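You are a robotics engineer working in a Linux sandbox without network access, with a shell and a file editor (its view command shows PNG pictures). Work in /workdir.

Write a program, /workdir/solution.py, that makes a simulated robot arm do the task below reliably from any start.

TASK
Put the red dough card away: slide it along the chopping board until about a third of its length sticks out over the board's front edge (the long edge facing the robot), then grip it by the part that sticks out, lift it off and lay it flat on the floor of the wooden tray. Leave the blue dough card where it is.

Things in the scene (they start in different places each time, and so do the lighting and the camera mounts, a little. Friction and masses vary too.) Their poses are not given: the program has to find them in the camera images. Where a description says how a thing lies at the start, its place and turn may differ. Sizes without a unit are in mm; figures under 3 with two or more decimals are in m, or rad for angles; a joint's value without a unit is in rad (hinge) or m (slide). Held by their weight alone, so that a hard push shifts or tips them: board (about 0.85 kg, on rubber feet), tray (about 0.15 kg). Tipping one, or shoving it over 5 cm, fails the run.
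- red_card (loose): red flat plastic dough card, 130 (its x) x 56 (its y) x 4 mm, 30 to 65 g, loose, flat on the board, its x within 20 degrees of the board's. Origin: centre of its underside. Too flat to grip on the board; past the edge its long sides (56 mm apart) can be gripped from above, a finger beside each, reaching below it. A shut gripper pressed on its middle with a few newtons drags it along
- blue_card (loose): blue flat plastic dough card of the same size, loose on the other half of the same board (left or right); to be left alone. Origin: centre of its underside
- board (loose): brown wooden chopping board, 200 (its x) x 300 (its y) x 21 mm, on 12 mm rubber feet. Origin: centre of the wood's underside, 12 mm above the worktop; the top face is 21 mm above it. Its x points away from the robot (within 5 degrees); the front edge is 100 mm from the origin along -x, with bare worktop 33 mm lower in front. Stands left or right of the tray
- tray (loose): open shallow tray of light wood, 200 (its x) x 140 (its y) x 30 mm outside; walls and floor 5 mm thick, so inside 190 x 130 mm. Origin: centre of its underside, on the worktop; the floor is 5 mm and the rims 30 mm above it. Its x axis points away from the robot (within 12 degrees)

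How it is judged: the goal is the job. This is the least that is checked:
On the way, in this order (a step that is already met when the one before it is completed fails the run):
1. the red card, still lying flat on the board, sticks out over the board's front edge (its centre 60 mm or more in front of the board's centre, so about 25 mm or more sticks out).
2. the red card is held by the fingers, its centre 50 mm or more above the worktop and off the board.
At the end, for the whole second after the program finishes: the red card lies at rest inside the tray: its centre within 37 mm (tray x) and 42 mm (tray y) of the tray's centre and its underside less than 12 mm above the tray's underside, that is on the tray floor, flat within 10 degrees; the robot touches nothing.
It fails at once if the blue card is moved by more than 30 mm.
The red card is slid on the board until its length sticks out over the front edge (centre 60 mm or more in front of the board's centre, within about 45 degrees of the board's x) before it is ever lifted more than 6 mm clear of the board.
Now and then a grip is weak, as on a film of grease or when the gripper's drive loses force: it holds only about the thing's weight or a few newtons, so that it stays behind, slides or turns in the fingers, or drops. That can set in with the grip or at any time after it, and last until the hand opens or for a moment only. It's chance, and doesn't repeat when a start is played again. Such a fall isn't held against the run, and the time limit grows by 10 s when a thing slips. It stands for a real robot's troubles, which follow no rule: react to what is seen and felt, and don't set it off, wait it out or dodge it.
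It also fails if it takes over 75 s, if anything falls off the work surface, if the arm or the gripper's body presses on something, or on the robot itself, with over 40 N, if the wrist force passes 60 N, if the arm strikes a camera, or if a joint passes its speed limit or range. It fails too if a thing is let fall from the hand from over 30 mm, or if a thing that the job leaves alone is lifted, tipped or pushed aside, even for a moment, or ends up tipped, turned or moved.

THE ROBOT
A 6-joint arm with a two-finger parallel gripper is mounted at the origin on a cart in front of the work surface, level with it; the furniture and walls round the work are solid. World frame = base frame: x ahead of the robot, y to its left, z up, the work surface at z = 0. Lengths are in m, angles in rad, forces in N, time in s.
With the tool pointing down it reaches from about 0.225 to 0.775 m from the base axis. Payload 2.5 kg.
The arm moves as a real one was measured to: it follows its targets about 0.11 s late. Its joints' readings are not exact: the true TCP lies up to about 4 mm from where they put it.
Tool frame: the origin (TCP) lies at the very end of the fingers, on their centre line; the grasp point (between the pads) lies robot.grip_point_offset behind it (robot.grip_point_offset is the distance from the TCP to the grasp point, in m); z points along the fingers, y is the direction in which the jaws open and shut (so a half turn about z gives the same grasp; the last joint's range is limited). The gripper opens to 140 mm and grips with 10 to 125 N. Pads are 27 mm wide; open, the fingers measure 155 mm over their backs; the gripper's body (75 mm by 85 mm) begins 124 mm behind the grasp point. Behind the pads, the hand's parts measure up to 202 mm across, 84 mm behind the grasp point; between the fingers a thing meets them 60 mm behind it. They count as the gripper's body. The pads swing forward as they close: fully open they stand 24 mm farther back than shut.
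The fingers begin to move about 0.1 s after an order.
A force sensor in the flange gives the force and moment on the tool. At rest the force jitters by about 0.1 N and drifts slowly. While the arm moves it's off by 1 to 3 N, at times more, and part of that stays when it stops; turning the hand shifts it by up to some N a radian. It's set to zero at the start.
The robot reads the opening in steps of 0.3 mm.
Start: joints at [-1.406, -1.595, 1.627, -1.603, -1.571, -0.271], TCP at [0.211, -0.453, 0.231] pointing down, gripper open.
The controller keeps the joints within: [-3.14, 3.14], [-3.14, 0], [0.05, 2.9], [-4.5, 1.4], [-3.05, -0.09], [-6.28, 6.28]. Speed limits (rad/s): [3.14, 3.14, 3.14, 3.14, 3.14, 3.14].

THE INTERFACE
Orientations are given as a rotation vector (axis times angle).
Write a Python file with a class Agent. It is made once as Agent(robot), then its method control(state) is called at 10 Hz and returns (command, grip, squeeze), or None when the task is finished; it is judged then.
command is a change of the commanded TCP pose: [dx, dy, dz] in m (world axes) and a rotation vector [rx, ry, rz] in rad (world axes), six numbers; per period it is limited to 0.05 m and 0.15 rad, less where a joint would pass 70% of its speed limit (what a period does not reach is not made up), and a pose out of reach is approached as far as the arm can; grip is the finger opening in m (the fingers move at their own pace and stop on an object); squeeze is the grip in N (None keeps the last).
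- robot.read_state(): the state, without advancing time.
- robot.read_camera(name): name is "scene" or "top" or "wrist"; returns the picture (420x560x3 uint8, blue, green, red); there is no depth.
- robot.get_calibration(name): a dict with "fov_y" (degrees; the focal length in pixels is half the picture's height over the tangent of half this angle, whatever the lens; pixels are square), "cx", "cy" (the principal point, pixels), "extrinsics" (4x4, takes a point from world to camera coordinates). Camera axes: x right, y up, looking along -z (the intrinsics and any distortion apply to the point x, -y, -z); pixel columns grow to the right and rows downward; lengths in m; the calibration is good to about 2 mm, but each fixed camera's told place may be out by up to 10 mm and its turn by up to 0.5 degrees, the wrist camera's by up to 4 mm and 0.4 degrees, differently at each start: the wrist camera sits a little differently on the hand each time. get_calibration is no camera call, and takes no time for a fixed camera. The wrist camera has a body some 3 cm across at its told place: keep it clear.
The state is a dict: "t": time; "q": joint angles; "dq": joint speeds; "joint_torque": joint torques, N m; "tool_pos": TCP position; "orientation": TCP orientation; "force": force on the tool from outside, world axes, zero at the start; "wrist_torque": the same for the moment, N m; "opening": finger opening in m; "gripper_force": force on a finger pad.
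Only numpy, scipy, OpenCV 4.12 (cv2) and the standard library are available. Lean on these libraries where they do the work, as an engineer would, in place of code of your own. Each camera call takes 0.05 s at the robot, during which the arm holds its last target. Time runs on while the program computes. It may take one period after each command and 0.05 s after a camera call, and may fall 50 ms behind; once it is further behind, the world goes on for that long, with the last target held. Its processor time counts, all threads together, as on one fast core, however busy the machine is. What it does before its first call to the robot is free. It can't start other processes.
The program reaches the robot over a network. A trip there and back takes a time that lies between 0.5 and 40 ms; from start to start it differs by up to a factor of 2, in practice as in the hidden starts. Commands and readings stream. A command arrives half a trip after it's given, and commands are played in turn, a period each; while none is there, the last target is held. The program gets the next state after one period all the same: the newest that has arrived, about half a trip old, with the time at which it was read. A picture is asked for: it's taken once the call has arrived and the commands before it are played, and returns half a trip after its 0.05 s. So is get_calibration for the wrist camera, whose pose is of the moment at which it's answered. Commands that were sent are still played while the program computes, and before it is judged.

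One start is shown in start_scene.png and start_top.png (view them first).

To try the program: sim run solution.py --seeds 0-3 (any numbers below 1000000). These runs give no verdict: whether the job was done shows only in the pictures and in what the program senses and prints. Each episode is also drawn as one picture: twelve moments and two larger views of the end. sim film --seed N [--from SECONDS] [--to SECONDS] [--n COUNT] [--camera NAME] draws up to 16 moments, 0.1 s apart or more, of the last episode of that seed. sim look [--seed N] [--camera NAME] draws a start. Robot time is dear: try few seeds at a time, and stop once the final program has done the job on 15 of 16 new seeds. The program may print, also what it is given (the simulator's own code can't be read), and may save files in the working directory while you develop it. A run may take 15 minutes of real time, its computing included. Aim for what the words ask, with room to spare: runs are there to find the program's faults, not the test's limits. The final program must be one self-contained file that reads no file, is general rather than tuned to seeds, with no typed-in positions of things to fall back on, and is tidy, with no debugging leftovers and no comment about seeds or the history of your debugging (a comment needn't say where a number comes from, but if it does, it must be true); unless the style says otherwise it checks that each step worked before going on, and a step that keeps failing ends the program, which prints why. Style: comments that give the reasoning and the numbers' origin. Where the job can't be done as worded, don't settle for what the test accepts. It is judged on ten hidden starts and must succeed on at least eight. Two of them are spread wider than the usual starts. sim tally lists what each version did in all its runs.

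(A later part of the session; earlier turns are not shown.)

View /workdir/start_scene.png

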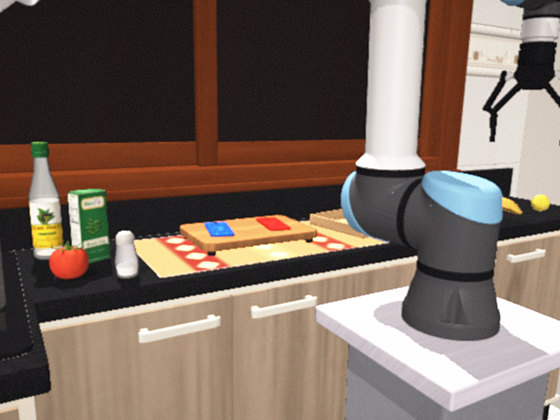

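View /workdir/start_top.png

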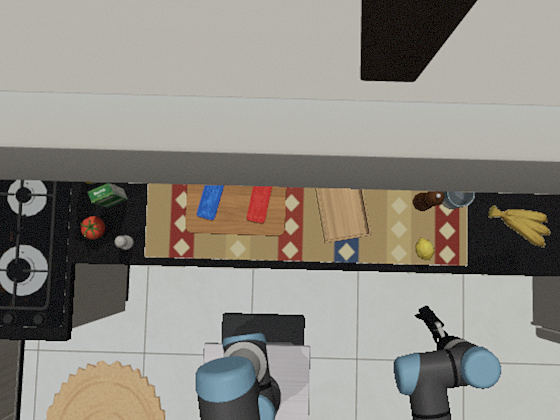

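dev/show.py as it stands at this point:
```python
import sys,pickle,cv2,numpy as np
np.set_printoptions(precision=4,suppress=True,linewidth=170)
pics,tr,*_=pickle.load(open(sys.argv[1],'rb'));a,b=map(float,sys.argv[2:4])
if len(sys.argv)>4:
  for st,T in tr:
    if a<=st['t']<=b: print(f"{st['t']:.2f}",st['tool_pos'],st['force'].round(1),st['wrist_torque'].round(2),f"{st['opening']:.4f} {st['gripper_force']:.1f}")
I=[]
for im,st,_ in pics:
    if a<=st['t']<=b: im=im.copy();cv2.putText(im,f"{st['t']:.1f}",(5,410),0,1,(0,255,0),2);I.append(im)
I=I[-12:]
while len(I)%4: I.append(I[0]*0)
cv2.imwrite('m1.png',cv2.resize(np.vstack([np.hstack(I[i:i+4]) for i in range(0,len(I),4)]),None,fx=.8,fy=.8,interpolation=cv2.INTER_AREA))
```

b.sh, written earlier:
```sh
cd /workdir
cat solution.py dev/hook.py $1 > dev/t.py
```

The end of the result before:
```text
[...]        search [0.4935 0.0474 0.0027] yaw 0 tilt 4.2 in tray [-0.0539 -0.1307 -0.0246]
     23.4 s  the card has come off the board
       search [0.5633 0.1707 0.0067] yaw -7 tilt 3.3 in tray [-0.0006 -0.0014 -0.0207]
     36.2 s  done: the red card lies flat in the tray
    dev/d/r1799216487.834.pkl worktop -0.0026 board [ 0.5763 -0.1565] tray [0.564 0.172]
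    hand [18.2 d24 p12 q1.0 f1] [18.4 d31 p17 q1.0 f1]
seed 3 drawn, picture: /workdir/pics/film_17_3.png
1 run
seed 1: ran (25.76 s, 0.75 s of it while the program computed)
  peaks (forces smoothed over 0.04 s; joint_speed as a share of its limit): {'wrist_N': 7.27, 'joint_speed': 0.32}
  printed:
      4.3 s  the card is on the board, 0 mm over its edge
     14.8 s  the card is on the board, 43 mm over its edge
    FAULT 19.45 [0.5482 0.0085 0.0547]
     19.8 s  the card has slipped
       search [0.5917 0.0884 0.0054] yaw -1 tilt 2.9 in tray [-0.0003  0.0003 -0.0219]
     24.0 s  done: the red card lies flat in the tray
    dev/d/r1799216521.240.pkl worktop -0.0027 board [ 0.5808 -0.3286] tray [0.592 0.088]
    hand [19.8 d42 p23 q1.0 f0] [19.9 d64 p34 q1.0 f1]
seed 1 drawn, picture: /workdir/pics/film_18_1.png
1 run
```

```bash
cd /workdir; python3 dev/show.py dev/d/r1799216487.834.pkl 17.5 24
```

View /workdir/m1.png

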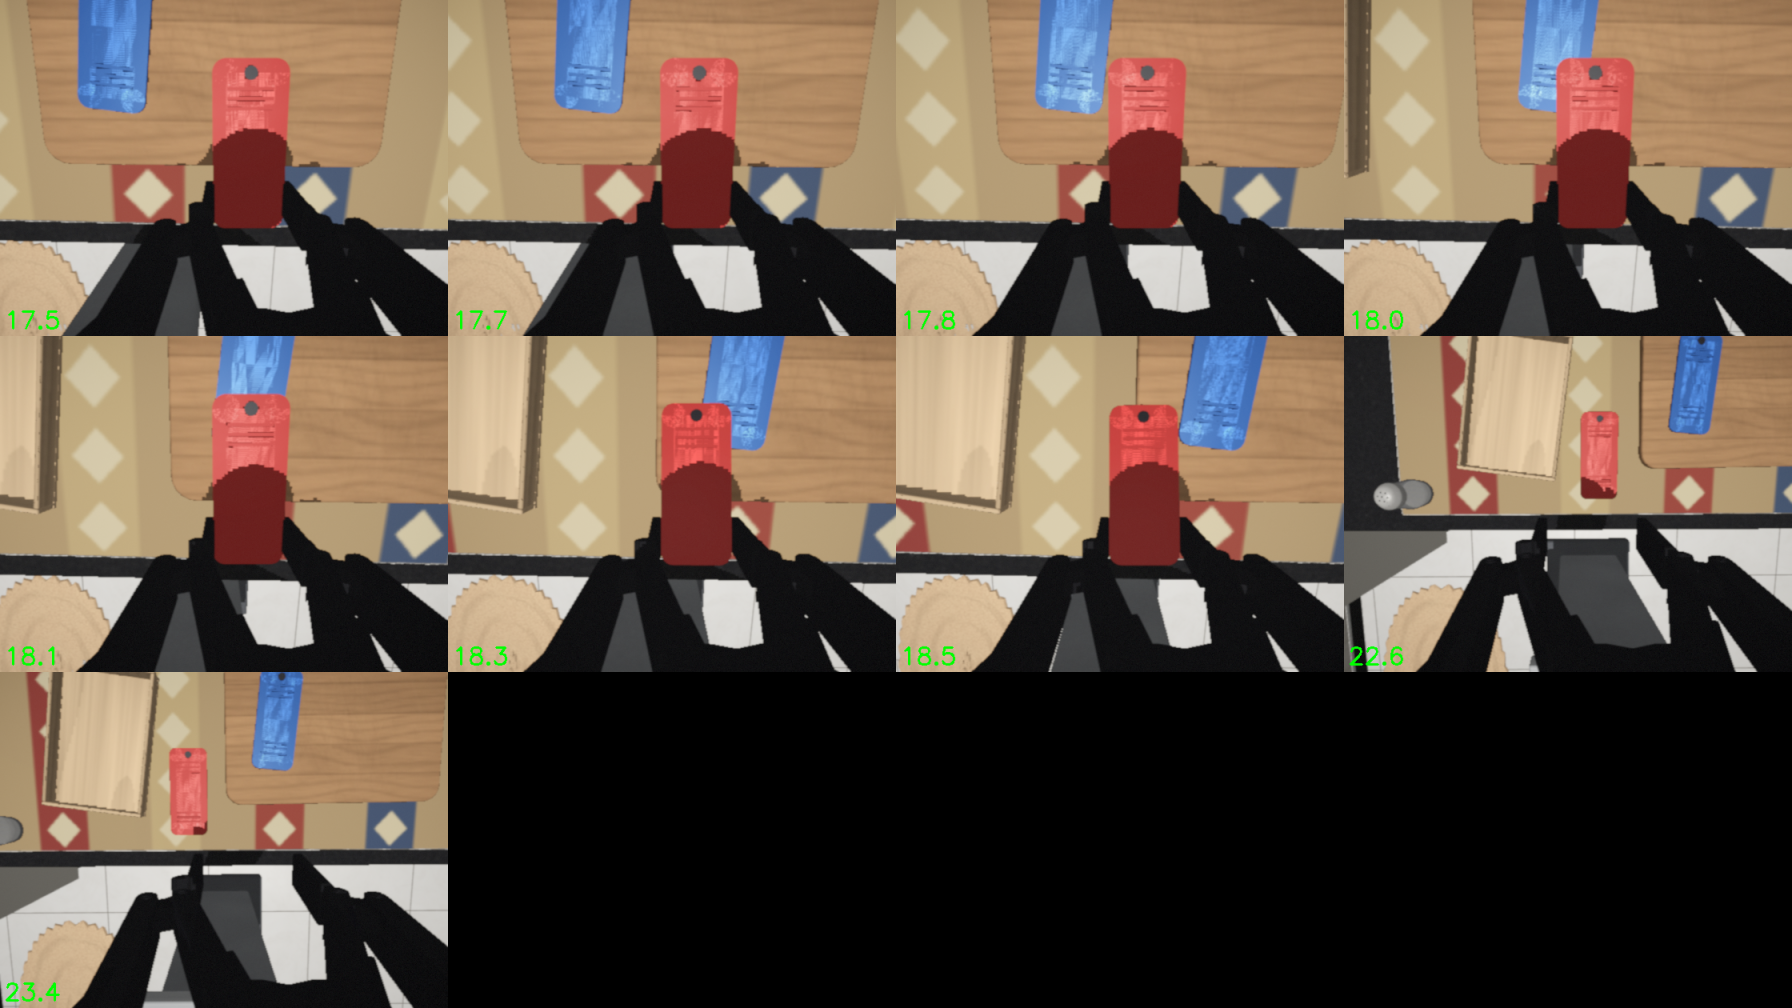

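```bash
cd /workdir; cat >> dev/hook.py <<'E'
    def do_job(s):
        try: yield from super().do_job()
        finally: pass
        v=yield from s.look_from(0.46,min((-0.24,-0.04,0.16),key=lambda y:abs(y-s.blue[1,3])),0.29)
        i=int(np.argmin([abs(y-s.blue[1,3]) for y in (-0.24,-0.04,0.16)]));im,st,cam=s.pics[1+i]
        o=[]
        for u in (View(im,v.projection),v):
            u.red_edge=u.blue*100;o.append(fit_outline([u],CARD_OUTLINE,'red_edge',s.blue,LEVEL)[0])
        print('   blue moved mm',((o[1]-o[0])[:2,3]*1000).round(1),'deg %.1f'%np.degrees(yaw_of(o[1])-yaw_of(o[0])))
E
sh dev/b.sh; sim run dev/t.py --seeds 10-17 | grep -v drawn
```

```text
seed 10: ran (29.7 s, 0.99 s of it while the program computed)
  peaks (forces smoothed over 0.04 s; joint_speed as a share of its limit): {'wrist_N': 7.51, 'joint_speed': 0.32}
  printed:
      4.3 s  the card is on the board, 0 mm over its edge
     13.9 s  the card is on the board, 45 mm over its edge
       search [ 0.5062 -0.3187  0.0027] yaw 8 tilt 0.8 in tray [-0.0013  0.0036 -0.0247]
     25.6 s  done: the red card lies flat in the tray
       blue moved mm [-0.1  0. ] deg -0.0
    dev/d/r1799216600.858.pkl worktop -0.0026 board [0.5576 0.1302] tray [ 0.508 -0.322]
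    hand 
seed 11: ran (27.55 s, 0.54 s of it while the program computed)
  peaks (forces smoothed over 0.04 s; joint_speed as a share of its limit): {'wrist_N': 9.27, 'joint_speed': 0.32}
  printed:
      4.3 s  the card is on the board, 0 mm over its edge
     13.1 s  the card is on the board, 45 mm over its edge
       search [ 0.5658 -0.2828  0.0029] yaw -7 tilt 0.6 in tray [-0.0021 -0.0011 -0.0248]
     24.4 s  done: the red card lies flat in the tray
       blue moved mm [-0.  0.] deg -0.1
    dev/d/r1799216617.648.pkl worktop -0.0023 board [0.5311 0.0187] tray [ 0.568 -0.282]
    hand 
seed 12: ran (44.12 s, 1.89 s of it while the program computed)
  peaks (forces smoothed over 0.04 s; joint_speed as a share of its limit): {'wrist_N': 8.12, 'joint_speed': 0.32}
  printed:
      4.4 s  the card is on the board, 0 mm over its edge
     15.9 s  the card is on the board, 43 mm over its edge
     18.1 s  the card has slipped
       search [ 0.4376 -0.401   0.0378] yaw -3 tilt 2.8 in tray [ 0.028  -0.6142  0.0106]
     22.2 s  the card is on the board, 43 mm over its edge
     24.4 s  the card has slipped
       search [ 0.4375 -0.4013  0.0376] yaw -2 tilt 2.4 in tray [ 0.0279 -0.6145  0.0105]
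     28.3 s  the card is on the board, 43 mm over its edge
       search [0.5048 0.211  0.0088] yaw -9 tilt 0.9 in tray [ 0.0007  0.0011 -0.0184]
     40.5 s  done: the red card lies flat in the tray
       blue moved mm [ 0.1 -0.1] deg -0.0
    dev/d/r1799216637.549.pkl worktop -0.0028 board [ 0.5198 -0.3204] tray [0.504 0.21 ]
    hand [17.8 d2 p1 q1.0 f2] [17.9 d1 p1 q1.0 f2] [18.2 d17 p2 q1.0 f0] [24.1 d2 p1 q1.0 f3] [24.2 d1 p1 q1.0 f3] [24.5 d16 p1 q1.0 f0] [32.0 d6 p-2 q1.0 f41] [32.3 d6 p-3 q1.0 f41] [32.5 d6 p-3 q1.0 f41]
seed 13: ran (37.2 s, 1.25 s of it while the program computed)
  peaks (forces smoothed over 0.04 s; joint_speed as a share of its limit): {'wrist_N': 8.57, 'joint_speed': 0.32}
  printed:
      4.4 s  the card is on the board, 0 mm over its edge
     15.2 s  the card is on the board, 43 mm over its edge
     17.5 s  the card has slipped
       search [ 0.4106 -0.3422  0.0365] yaw -2 tilt 1.9 in tray [ 0.015  -0.5934  0.0092]
     21.3 s  the card is on the board, 43 mm over its edge
       search [0.504  0.2436 0.0082] yaw -10 tilt 1.4 in tray [ 0.0004 -0.0023 -0.0192]
     33.5 s  done: the red card lies flat in the tray
       blue moved mm [ 0.1 -0.1] deg 0.0
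    dev/d/r1799216626.857.pkl worktop -0.0026 board [ 0.4908 -0.2633] tray [0.504 0.246]
    hand [17.1 d2 p0 q1.0 f2] [17.2 d1 p1 q1.0 f2] [17.4 d9 p-2 q1.0 f0] [17.6 d23 p-2 q1.0 f0] [23.8 d5 p-4 q1.0 f41] [24.0 d5 p-3 q1.0 f41] [24.1 d5 p-4 q1.0 f41] [25.0 d6 p-3 q1.0 f41] [25.5 d6 p-4 q1.0 f41]
seed 14: ran (31.21 s, 0.87 s of it while the program computed)
  peaks (forces smoothed over 0.04 s; joint_speed as a share of its limit): {'wrist_N': 12.06, 'joint_speed': 0.32}
  printed:
      4.3 s  the card is on the board, 0 mm over its edge
     15.3 s  the card is on the board, 43 mm over its edge
       search [0.5236 0.1905 0.0073] yaw 5 tilt 1.0 in tray [-0.0005 -0.0015 -0.0198]
     27.7 s  done: the red card lies flat in the tray
       blue moved mm [ 0.1 -0.1] deg 0.0
    dev/d/r1799216659.166.pkl worktop -0.0028 board [ 0.5177 -0.329 ] tray [0.524 0.192]
    hand [19.9 d2 p-1 q0.7 f41] [20.2 d1 p-2 q0.7 f41]
seed 15: ran (29.9 s, 0.97 s of it while the program computed)
  peaks (forces smoothed over 0.04 s; joint_speed as a share of its limit): {'wrist_N': 7.91, 'joint_speed': 0.32}
  printed:
      4.4 s  the card is on the board, 0 mm over its edge
     14.2 s  the card is on the board, 43 mm over its edge
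       search [ 0.5323 -0.2646  0.0075] yaw -3 tilt 1.2 in tray [-0.0041  0.0072 -0.0199]
     26.1 s  done: the red card lies flat in the tray
       blue moved mm [-0. -0.] deg -0.0
    dev/d/r1799216701.669.pkl worktop -0.0026 board [0.5437 0.1774] tray [ 0.536 -0.272]
    hand 
seed 16: ran (29.01 s, 0.44 s of it while the program computed)
  peaks (forces smoothed over 0.04 s; joint_speed as a share of its limit): {'wrist_N': 8.36, 'joint_speed': 0.32}
  printed:
      4.3 s  the card is on the board, 0 mm over its edge
     14.7 s  the card is on the board, 43 mm over its edge
       search [0.5112 0.2293 0.0078] yaw 8 tilt 1.9 in tray [-0.0028 -0.0002 -0.0195]
     26.1 s  done: the red card lies flat in the tray
       blue moved mm [0.1 0.1] deg 0.1
    dev/d/r1799216687.301.pkl worktop -0.0027 board [ 0.5713 -0.1785] tray [0.514 0.23 ]
    hand [18.8 d5 p-3 q1.0 f41]
seed 17: ran (27.12 s, 0.62 s of it while the program computed)
  peaks (forces smoothed over 0.04 s; joint_speed as a share of its limit): {'wrist_N': 10.76, 'joint_speed': 0.32}
  printed:
      4.3 s  the card is on the board, 0 mm over its edge
     13.2 s  the card is on the board, 43 mm over its edge
       search [ 0.5334 -0.1921  0.0084] yaw 4 tilt 0.5 in tray [-0.0004  0.0039 -0.0192]
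     23.5 s  done: the red card lies flat in the tray
       blue moved mm [-0.  0.] deg 0.0
    dev/d/r1799216682.210.pkl worktop -0.0024 board [0.5727 0.1894] tray [ 0.534 -0.196]
    hand 
8 run
```

```bash
cd /workdir; python3 dev/show.py dev/d/r1799216626.857.pkl 16 18.4 v;python3 dev/show.py dev/d/r1799216637.549.pkl 29 31 v;  python3 dev/show.py dev/d/r1799216637.549.pkl 15.5 25 v | awk '$1<19 || $1>23.2'; python3 dev/show.py dev/d/r1799216637.549.pkl 15.5 25
```

View /workdir/m1.png

```text
16.06 [ 0.3685 -0.3406  0.0357] [ 1.9 -1.7  0.3] [-0.01  0.    0.06] 0.0719 0.0
16.16 [ 0.3684 -0.3405  0.0295] [ 2.3 -2.5  0.2] [0.   0.02 0.05] 0.0719 0.0
16.26 [ 0.3684 -0.3405  0.0252] [ 1.1 -1.6 -0.2] [-0.    0.01  0.05] 0.0719 0.0
16.36 [ 0.3684 -0.3405  0.0232] [ 1.5 -1.7  0. ] [-0.01  0.02  0.05] 0.0719 0.0
16.46 [ 0.3685 -0.3405  0.0228] [ 1.6 -1.6  0.4] [0.   0.03 0.05] 0.0719 0.0
16.56 [ 0.3685 -0.3406  0.0228] [ 1.5 -1.6  0.6] [0.   0.02 0.05] 0.0719 0.0
16.66 [ 0.3685 -0.3406  0.0229] [-1.   1.   8.6] [0.91 0.66 0.11] 0.0536 41.7
16.76 [ 0.3685 -0.3406  0.023 ] [0.2 0.3 5.9] [0.72 0.52 0.09] 0.0536 41.4
16.86 [ 0.3685 -0.3406  0.023 ] [ 1.5 -0.9  2.3] [0.22 0.12 0.08] 0.0536 41.1
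16.96 [ 0.3685 -0.3406  0.0228] [ 2.1 -1.6  0.5] [-0.    0.01  0.06] 0.0559 3.6
17.06 [ 0.3684 -0.3405  0.0234] [ 2.1 -1.6 -0.1] [-0.02  0.01  0.05] 0.0559 2.4
17.21 [ 0.3684 -0.3404  0.0274] [ 1.6 -1.1 -0.5] [-0.02  0.01  0.02] 0.0559 2.3
17.36 [ 0.3684 -0.3405  0.0353] [ 1.7 -1.3 -0.8] [0.01 0.02 0.04] 0.0542 0.0
17.52 [ 0.3685 -0.3406  0.0445] [ 1.5 -2.1 -0.5] [0.01 0.01 0.05] 0.0308 0.0
17.62 [ 0.3686 -0.3407  0.05  ] [ 1.9 -2.   0.6] [-0.01 -0.    0.06] 0.0308 0.0
17.77 [ 0.3683 -0.3404  0.0533] [ 1.9 -2.5 -1.4] [0.02 0.   0.06] 0.0308 0.0
17.87 [ 0.3683 -0.3403  0.0631] [ 0.5 -2.  -0.1] [0.   0.01 0.03] 0.0532 0.0
17.97 [ 0.3686 -0.3408  0.0783] [ 0.8 -1.5  1.1] [-0.01 -0.    0.05] 0.0719 0.0
18.07 [ 0.3683 -0.3397  0.0911] [ 2.5 -2.3  0.1] [-0.07 -0.05  0.03] 0.0719 0.0
18.17 [ 0.3667 -0.3345  0.1109] [ 3.5 -3.3 -2.1] [-0.1  -0.03  0.05] 0.0719 0.0
18.27 [ 0.3644 -0.3259  0.145 ] [ 2.6 -2.2 -1.2] [-0.04  0.06  0.04] 0.0719 0.0
18.37 [ 0.3621 -0.3174  0.1786] [ 0.4 -0.6  1.8] [0.06 0.18 0.07] 0.0719 0.0
29.07 [ 0.3955 -0.4009  0.0361] [ 0.4 -1.   0.4] [ 0.05  0.   -0.01] 0.0719 0.0
29.17 [ 0.3955 -0.4009  0.0297] [-0.8 -0.4  0.1] [ 0.04 -0.02  0.01] 0.0719 0.0
29.27 [ 0.3955 -0.4009  0.0252] [ 0.9 -0.8  0.3] [ 0.06  0.   -0.01] 0.0719 0.0
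29.37 [ 0.3955 -0.4008  0.023 ] [-0.3 -0.4  0.2] [ 0.03 -0.03  0.02] 0.0719 0.0
29.47 [ 0.3955 -0.4009  0.0226] [-1.  -0.  -0.1] [ 0.01 -0.03  0.02] 0.0719 0.0
29.57 [ 0.3955 -0.4009  0.0226] [-0.6 -0.1  0. ] [ 0.02 -0.03  0.02] 0.0719 0.0
29.67 [ 0.3955 -0.401   0.0226] [-2.8  1.   6.7] [0.57 0.51 0.03] 0.0536 42.6
29.77 [ 0.3955 -0.401   0.0228] [-2.1  1.3  4.7] [0.54 0.42 0.02] 0.0536 41.2
29.87 [ 0.3955 -0.401   0.0228] [-1.9  1.5  4.5] [0.53 0.41 0.02] 0.0536 41.2
29.97 [ 0.3955 -0.401   0.0228] [-1.7  1.3  4.9] [0.53 0.4  0.01] 0.0536 41.2
30.07 [ 0.3955 -0.4009  0.0232] [-0.4 -0.3 -1. ] [ 0.01 -0.01  0.  ] 0.0536 40.8
30.23 [ 0.3954 -0.4008  0.0268] [-0.7  0.3 -2.3] [-0.    0.03  0.01] 0.0536 40.8
30.38 [ 0.3954 -0.4008  0.0346] [-0.9 -1.3 -1.7] [ 0.04  0.02 -0.  ] 0.0536 40.8
30.54 [ 0.3955 -0.4009  0.0438] [-0.9 -1.  -2. ] [0.03 0.03 0.  ] 0.0536 40.8
30.70 [ 0.3955 -0.401   0.0512] [ 0.2  0.2 -0.6] [ 0.02  0.03 -0.  ] 0.0536 40.8
30.86 [ 0.3956 -0.4006  0.0543] [ 0.1  0.1 -0.9] [-0.05  0.01  0.01] 0.0536 40.8
15.53 [ 0.4049 -0.3974  0.0591] [-1.  -0.9  0.2] [ 0.05  0.09 -0.01] 0.0698 0.0
15.63 [ 0.398  -0.397   0.0592] [-1.  -0.2 -0. ] [-0.01  0.11  0.01] 0.0719 0.0
15.73 [ 0.3965 -0.3969  0.0592] [-0.2 -0.3  0. ] [0.03 0.02 0.  ] 0.0719 0.0
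15.83 [ 0.3962 -0.3969  0.0592] [-0.2 -0.3  0.1] [ 0.02  0.   -0.01] 0.0719 0.0
16.07 [ 0.3961 -0.397   0.0594] [-0.1 -0.5 -0.3] [ 0.04 -0.02  0.02] 0.0719 0.0
16.17 [ 0.3959 -0.3983  0.0607] [ 0.1 -0.1  0.2] [ 0.03 -0.   -0.01] 0.0719 0.0
16.27 [ 0.3956 -0.3997  0.0619] [ 0.4 -0.9  0.9] [-0.01  0.02 -0.03] 0.0719 0.0
16.37 [ 0.3956 -0.4001  0.0606] [ 0.3 -0.5  0.8] [ 0.06  0.01 -0.02] 0.0719 0.0
16.47 [ 0.3955 -0.4001  0.0564] [ 0.2 -0.5  0.4] [0.02 0.01 0.  ] 0.0719 0.0
16.57 [ 0.3955 -0.4001  0.0504] [0.5 0.2 0.6] [ 0.03  0.02 -0.02] 0.0719 0.0
16.67 [ 0.3955 -0.4001  0.0433] [ 0.3 -0.1  0.6] [ 0.05 -0.   -0.03] 0.0719 0.0
16.77 [ 0.3955 -0.4     0.0361] [ 0.3 -0.4  0.9] [ 0.04 -0.   -0.03] 0.0719 0.0
16.87 [ 0.3954 -0.4     0.0297] [-0.1 -0.7  1.1] [ 0.04 -0.02 -0.01] 0.0719 0.0
16.97 [ 0.3954 -0.4     0.0252] [-0.5 -0.6  0.6] [ 0.05 -0.01 -0.  ] 0.0719 0.0
17.07 [ 0.3954 -0.3999  0.023 ] [-0.2 -1.1 -0.2] [ 0.04  0.   -0.02] 0.0719 0.0
17.17 [ 0.3954 -0.4     0.0226] [-0.4 -0.8 -0.1] [ 0.04 -0.   -0.01] 0.0719 0.0
17.27 [ 0.3955 -0.4     0.0226] [-0.2 -0.9 -0.3] [ 0.02 -0.01 -0.  ] 0.0719 0.0
17.37 [ 0.3955 -0.4     0.0226] [-2.6  1.   6.5] [0.78 0.57 0.05] 0.0536 42.7
17.47 [ 0.3955 -0.4     0.0228] [-2.1  0.9  4.9] [0.72 0.45 0.04] 0.0536 41.4
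17.57 [ 0.3955 -0.4001  0.0228] [-0.4  0.1  1.8] [ 0.3   0.09 -0.  ] 0.0536 41.2
17.67 [ 0.3955 -0.4     0.0226] [ 0.  -1.2  0.1] [ 0.04 -0.05 -0.01] 0.0559 3.2
17.77 [ 0.3954 -0.3999  0.023 ] [-0.5 -1.3 -0.7] [-0.02  0.01 -0.01] 0.0559 1.8
17.93 [ 0.3954 -0.3999  0.0268] [-0.8 -0.8 -0.5] [-0.05 -0.01  0.  ] 0.0559 1.6
18.08 [ 0.3954 -0.4     0.0347] [-1.  -0.2 -1.3] [ 0.   -0.    0.01] 0.0397 0.0
18.18 [ 0.3956 -0.4002  0.0412] [ 0.1 -0.9  0.5] [ 0.   -0.01  0.  ] 0.0308 0.0
18.34 [ 0.3953 -0.3998  0.045 ] [-0.1 -0.1 -1.7] [0.02 0.01 0.  ] 0.0308 0.0
18.44 [ 0.3953 -0.3997  0.0559] [-0.1 -0.1 -1.7] [ 0.03 -0.    0.02] 0.0512 0.0
18.54 [ 0.3956 -0.4002  0.0745] [-0.4 -1.1  1.4] [ 0.05 -0.03 -0.01] 0.0715 0.0
18.64 [ 0.3949 -0.3994  0.0893] [ 1.4 -1.8 -1. ] [-0.05 -0.07 -0.04] 0.0719 0.0
18.74 [ 0.3901 -0.3945  0.1085] [ 0.4 -0.9 -2.1] [-0.07 -0.11 -0.01] 0.0719 0.0
18.84 [ 0.3813 -0.3861  0.1419] [1.3 0.1 0.3] [ 0.02  0.07 -0.01] 0.0719 0.0
18.94 [ 0.3723 -0.3774  0.1765] [0.9 0.7 3. ] [0.09 0.27 0.  ] 0.0719 0.0
23.25 [ 0.3955 -0.4003  0.0252] [ 0.1 -0.1 -0. ] [ 0.03 -0.   -0.01] 0.0719 0.0
23.35 [ 0.3955 -0.4003  0.023 ] [-0.1 -1.   0.7] [ 0.06 -0.01 -0.01] 0.0719 0.0
23.45 [ 0.3955 -0.4003  0.0226] [ 0.1 -0.9  0.5] [ 0.06 -0.01 -0.01] 0.0719 0.0
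23.55 [ 0.3956 -0.4004  0.0226] [-0.1 -0.8  0.2] [ 0.06 -0.01 -0.02] 0.0719 0.0
23.65 [ 0.3956 -0.4004  0.0226] [-2.   0.7  6.6] [0.68 0.54 0.03] 0.0536 42.6
23.75 [ 0.3956 -0.4004  0.0228] [-1.8  1.   4.9] [0.63 0.45 0.01] 0.0536 41.2
23.85 [ 0.3956 -0.4004  0.0228] [ 0.3 -0.4  1.7] [0.22 0.08 0.  ] 0.0536 41.1
23.95 [ 0.3956 -0.4004  0.0226] [ 0.4 -0.9 -0.1] [-0.01 -0.03 -0.02] 0.0556 5.9
24.05 [ 0.3955 -0.4003  0.023 ] [ 0.6 -0.6 -0.6] [-0.02  0.02 -0.02] 0.0559 3.0
24.21 [ 0.3955 -0.4002  0.0268] [-0.4 -0.6 -1.3] [-0.06  0.01 -0.01] 0.0559 2.8
24.38 [ 0.3955 -0.4003  0.0348] [ 0.1 -1.1 -1.2] [ 0.04  0.02 -0.02] 0.0346 0.0
24.48 [ 0.3957 -0.4005  0.0412] [-0.4 -1.1  1.4] [ 0.05 -0.02 -0.  ] 0.0308 0.0
24.63 [ 0.3954 -0.4002  0.045 ] [ 0.4 -0.2 -1. ] [ 0.02  0.02 -0.01] 0.0308 0.0
24.73 [ 0.3954 -0.4001  0.0559] [ 0.9 -0.4 -0.6] [ 0.04  0.04 -0.03] 0.0512 0.0
24.83 [ 0.3957 -0.4006  0.0745] [-0.5  0.8  0.7] [-0.02  0.   -0.  ] 0.0715 0.0
24.93 [ 0.395  -0.3998  0.0893] [ 0.8 -0.2 -1.4] [-0.09 -0.1  -0.01] 0.0719 0.0
```

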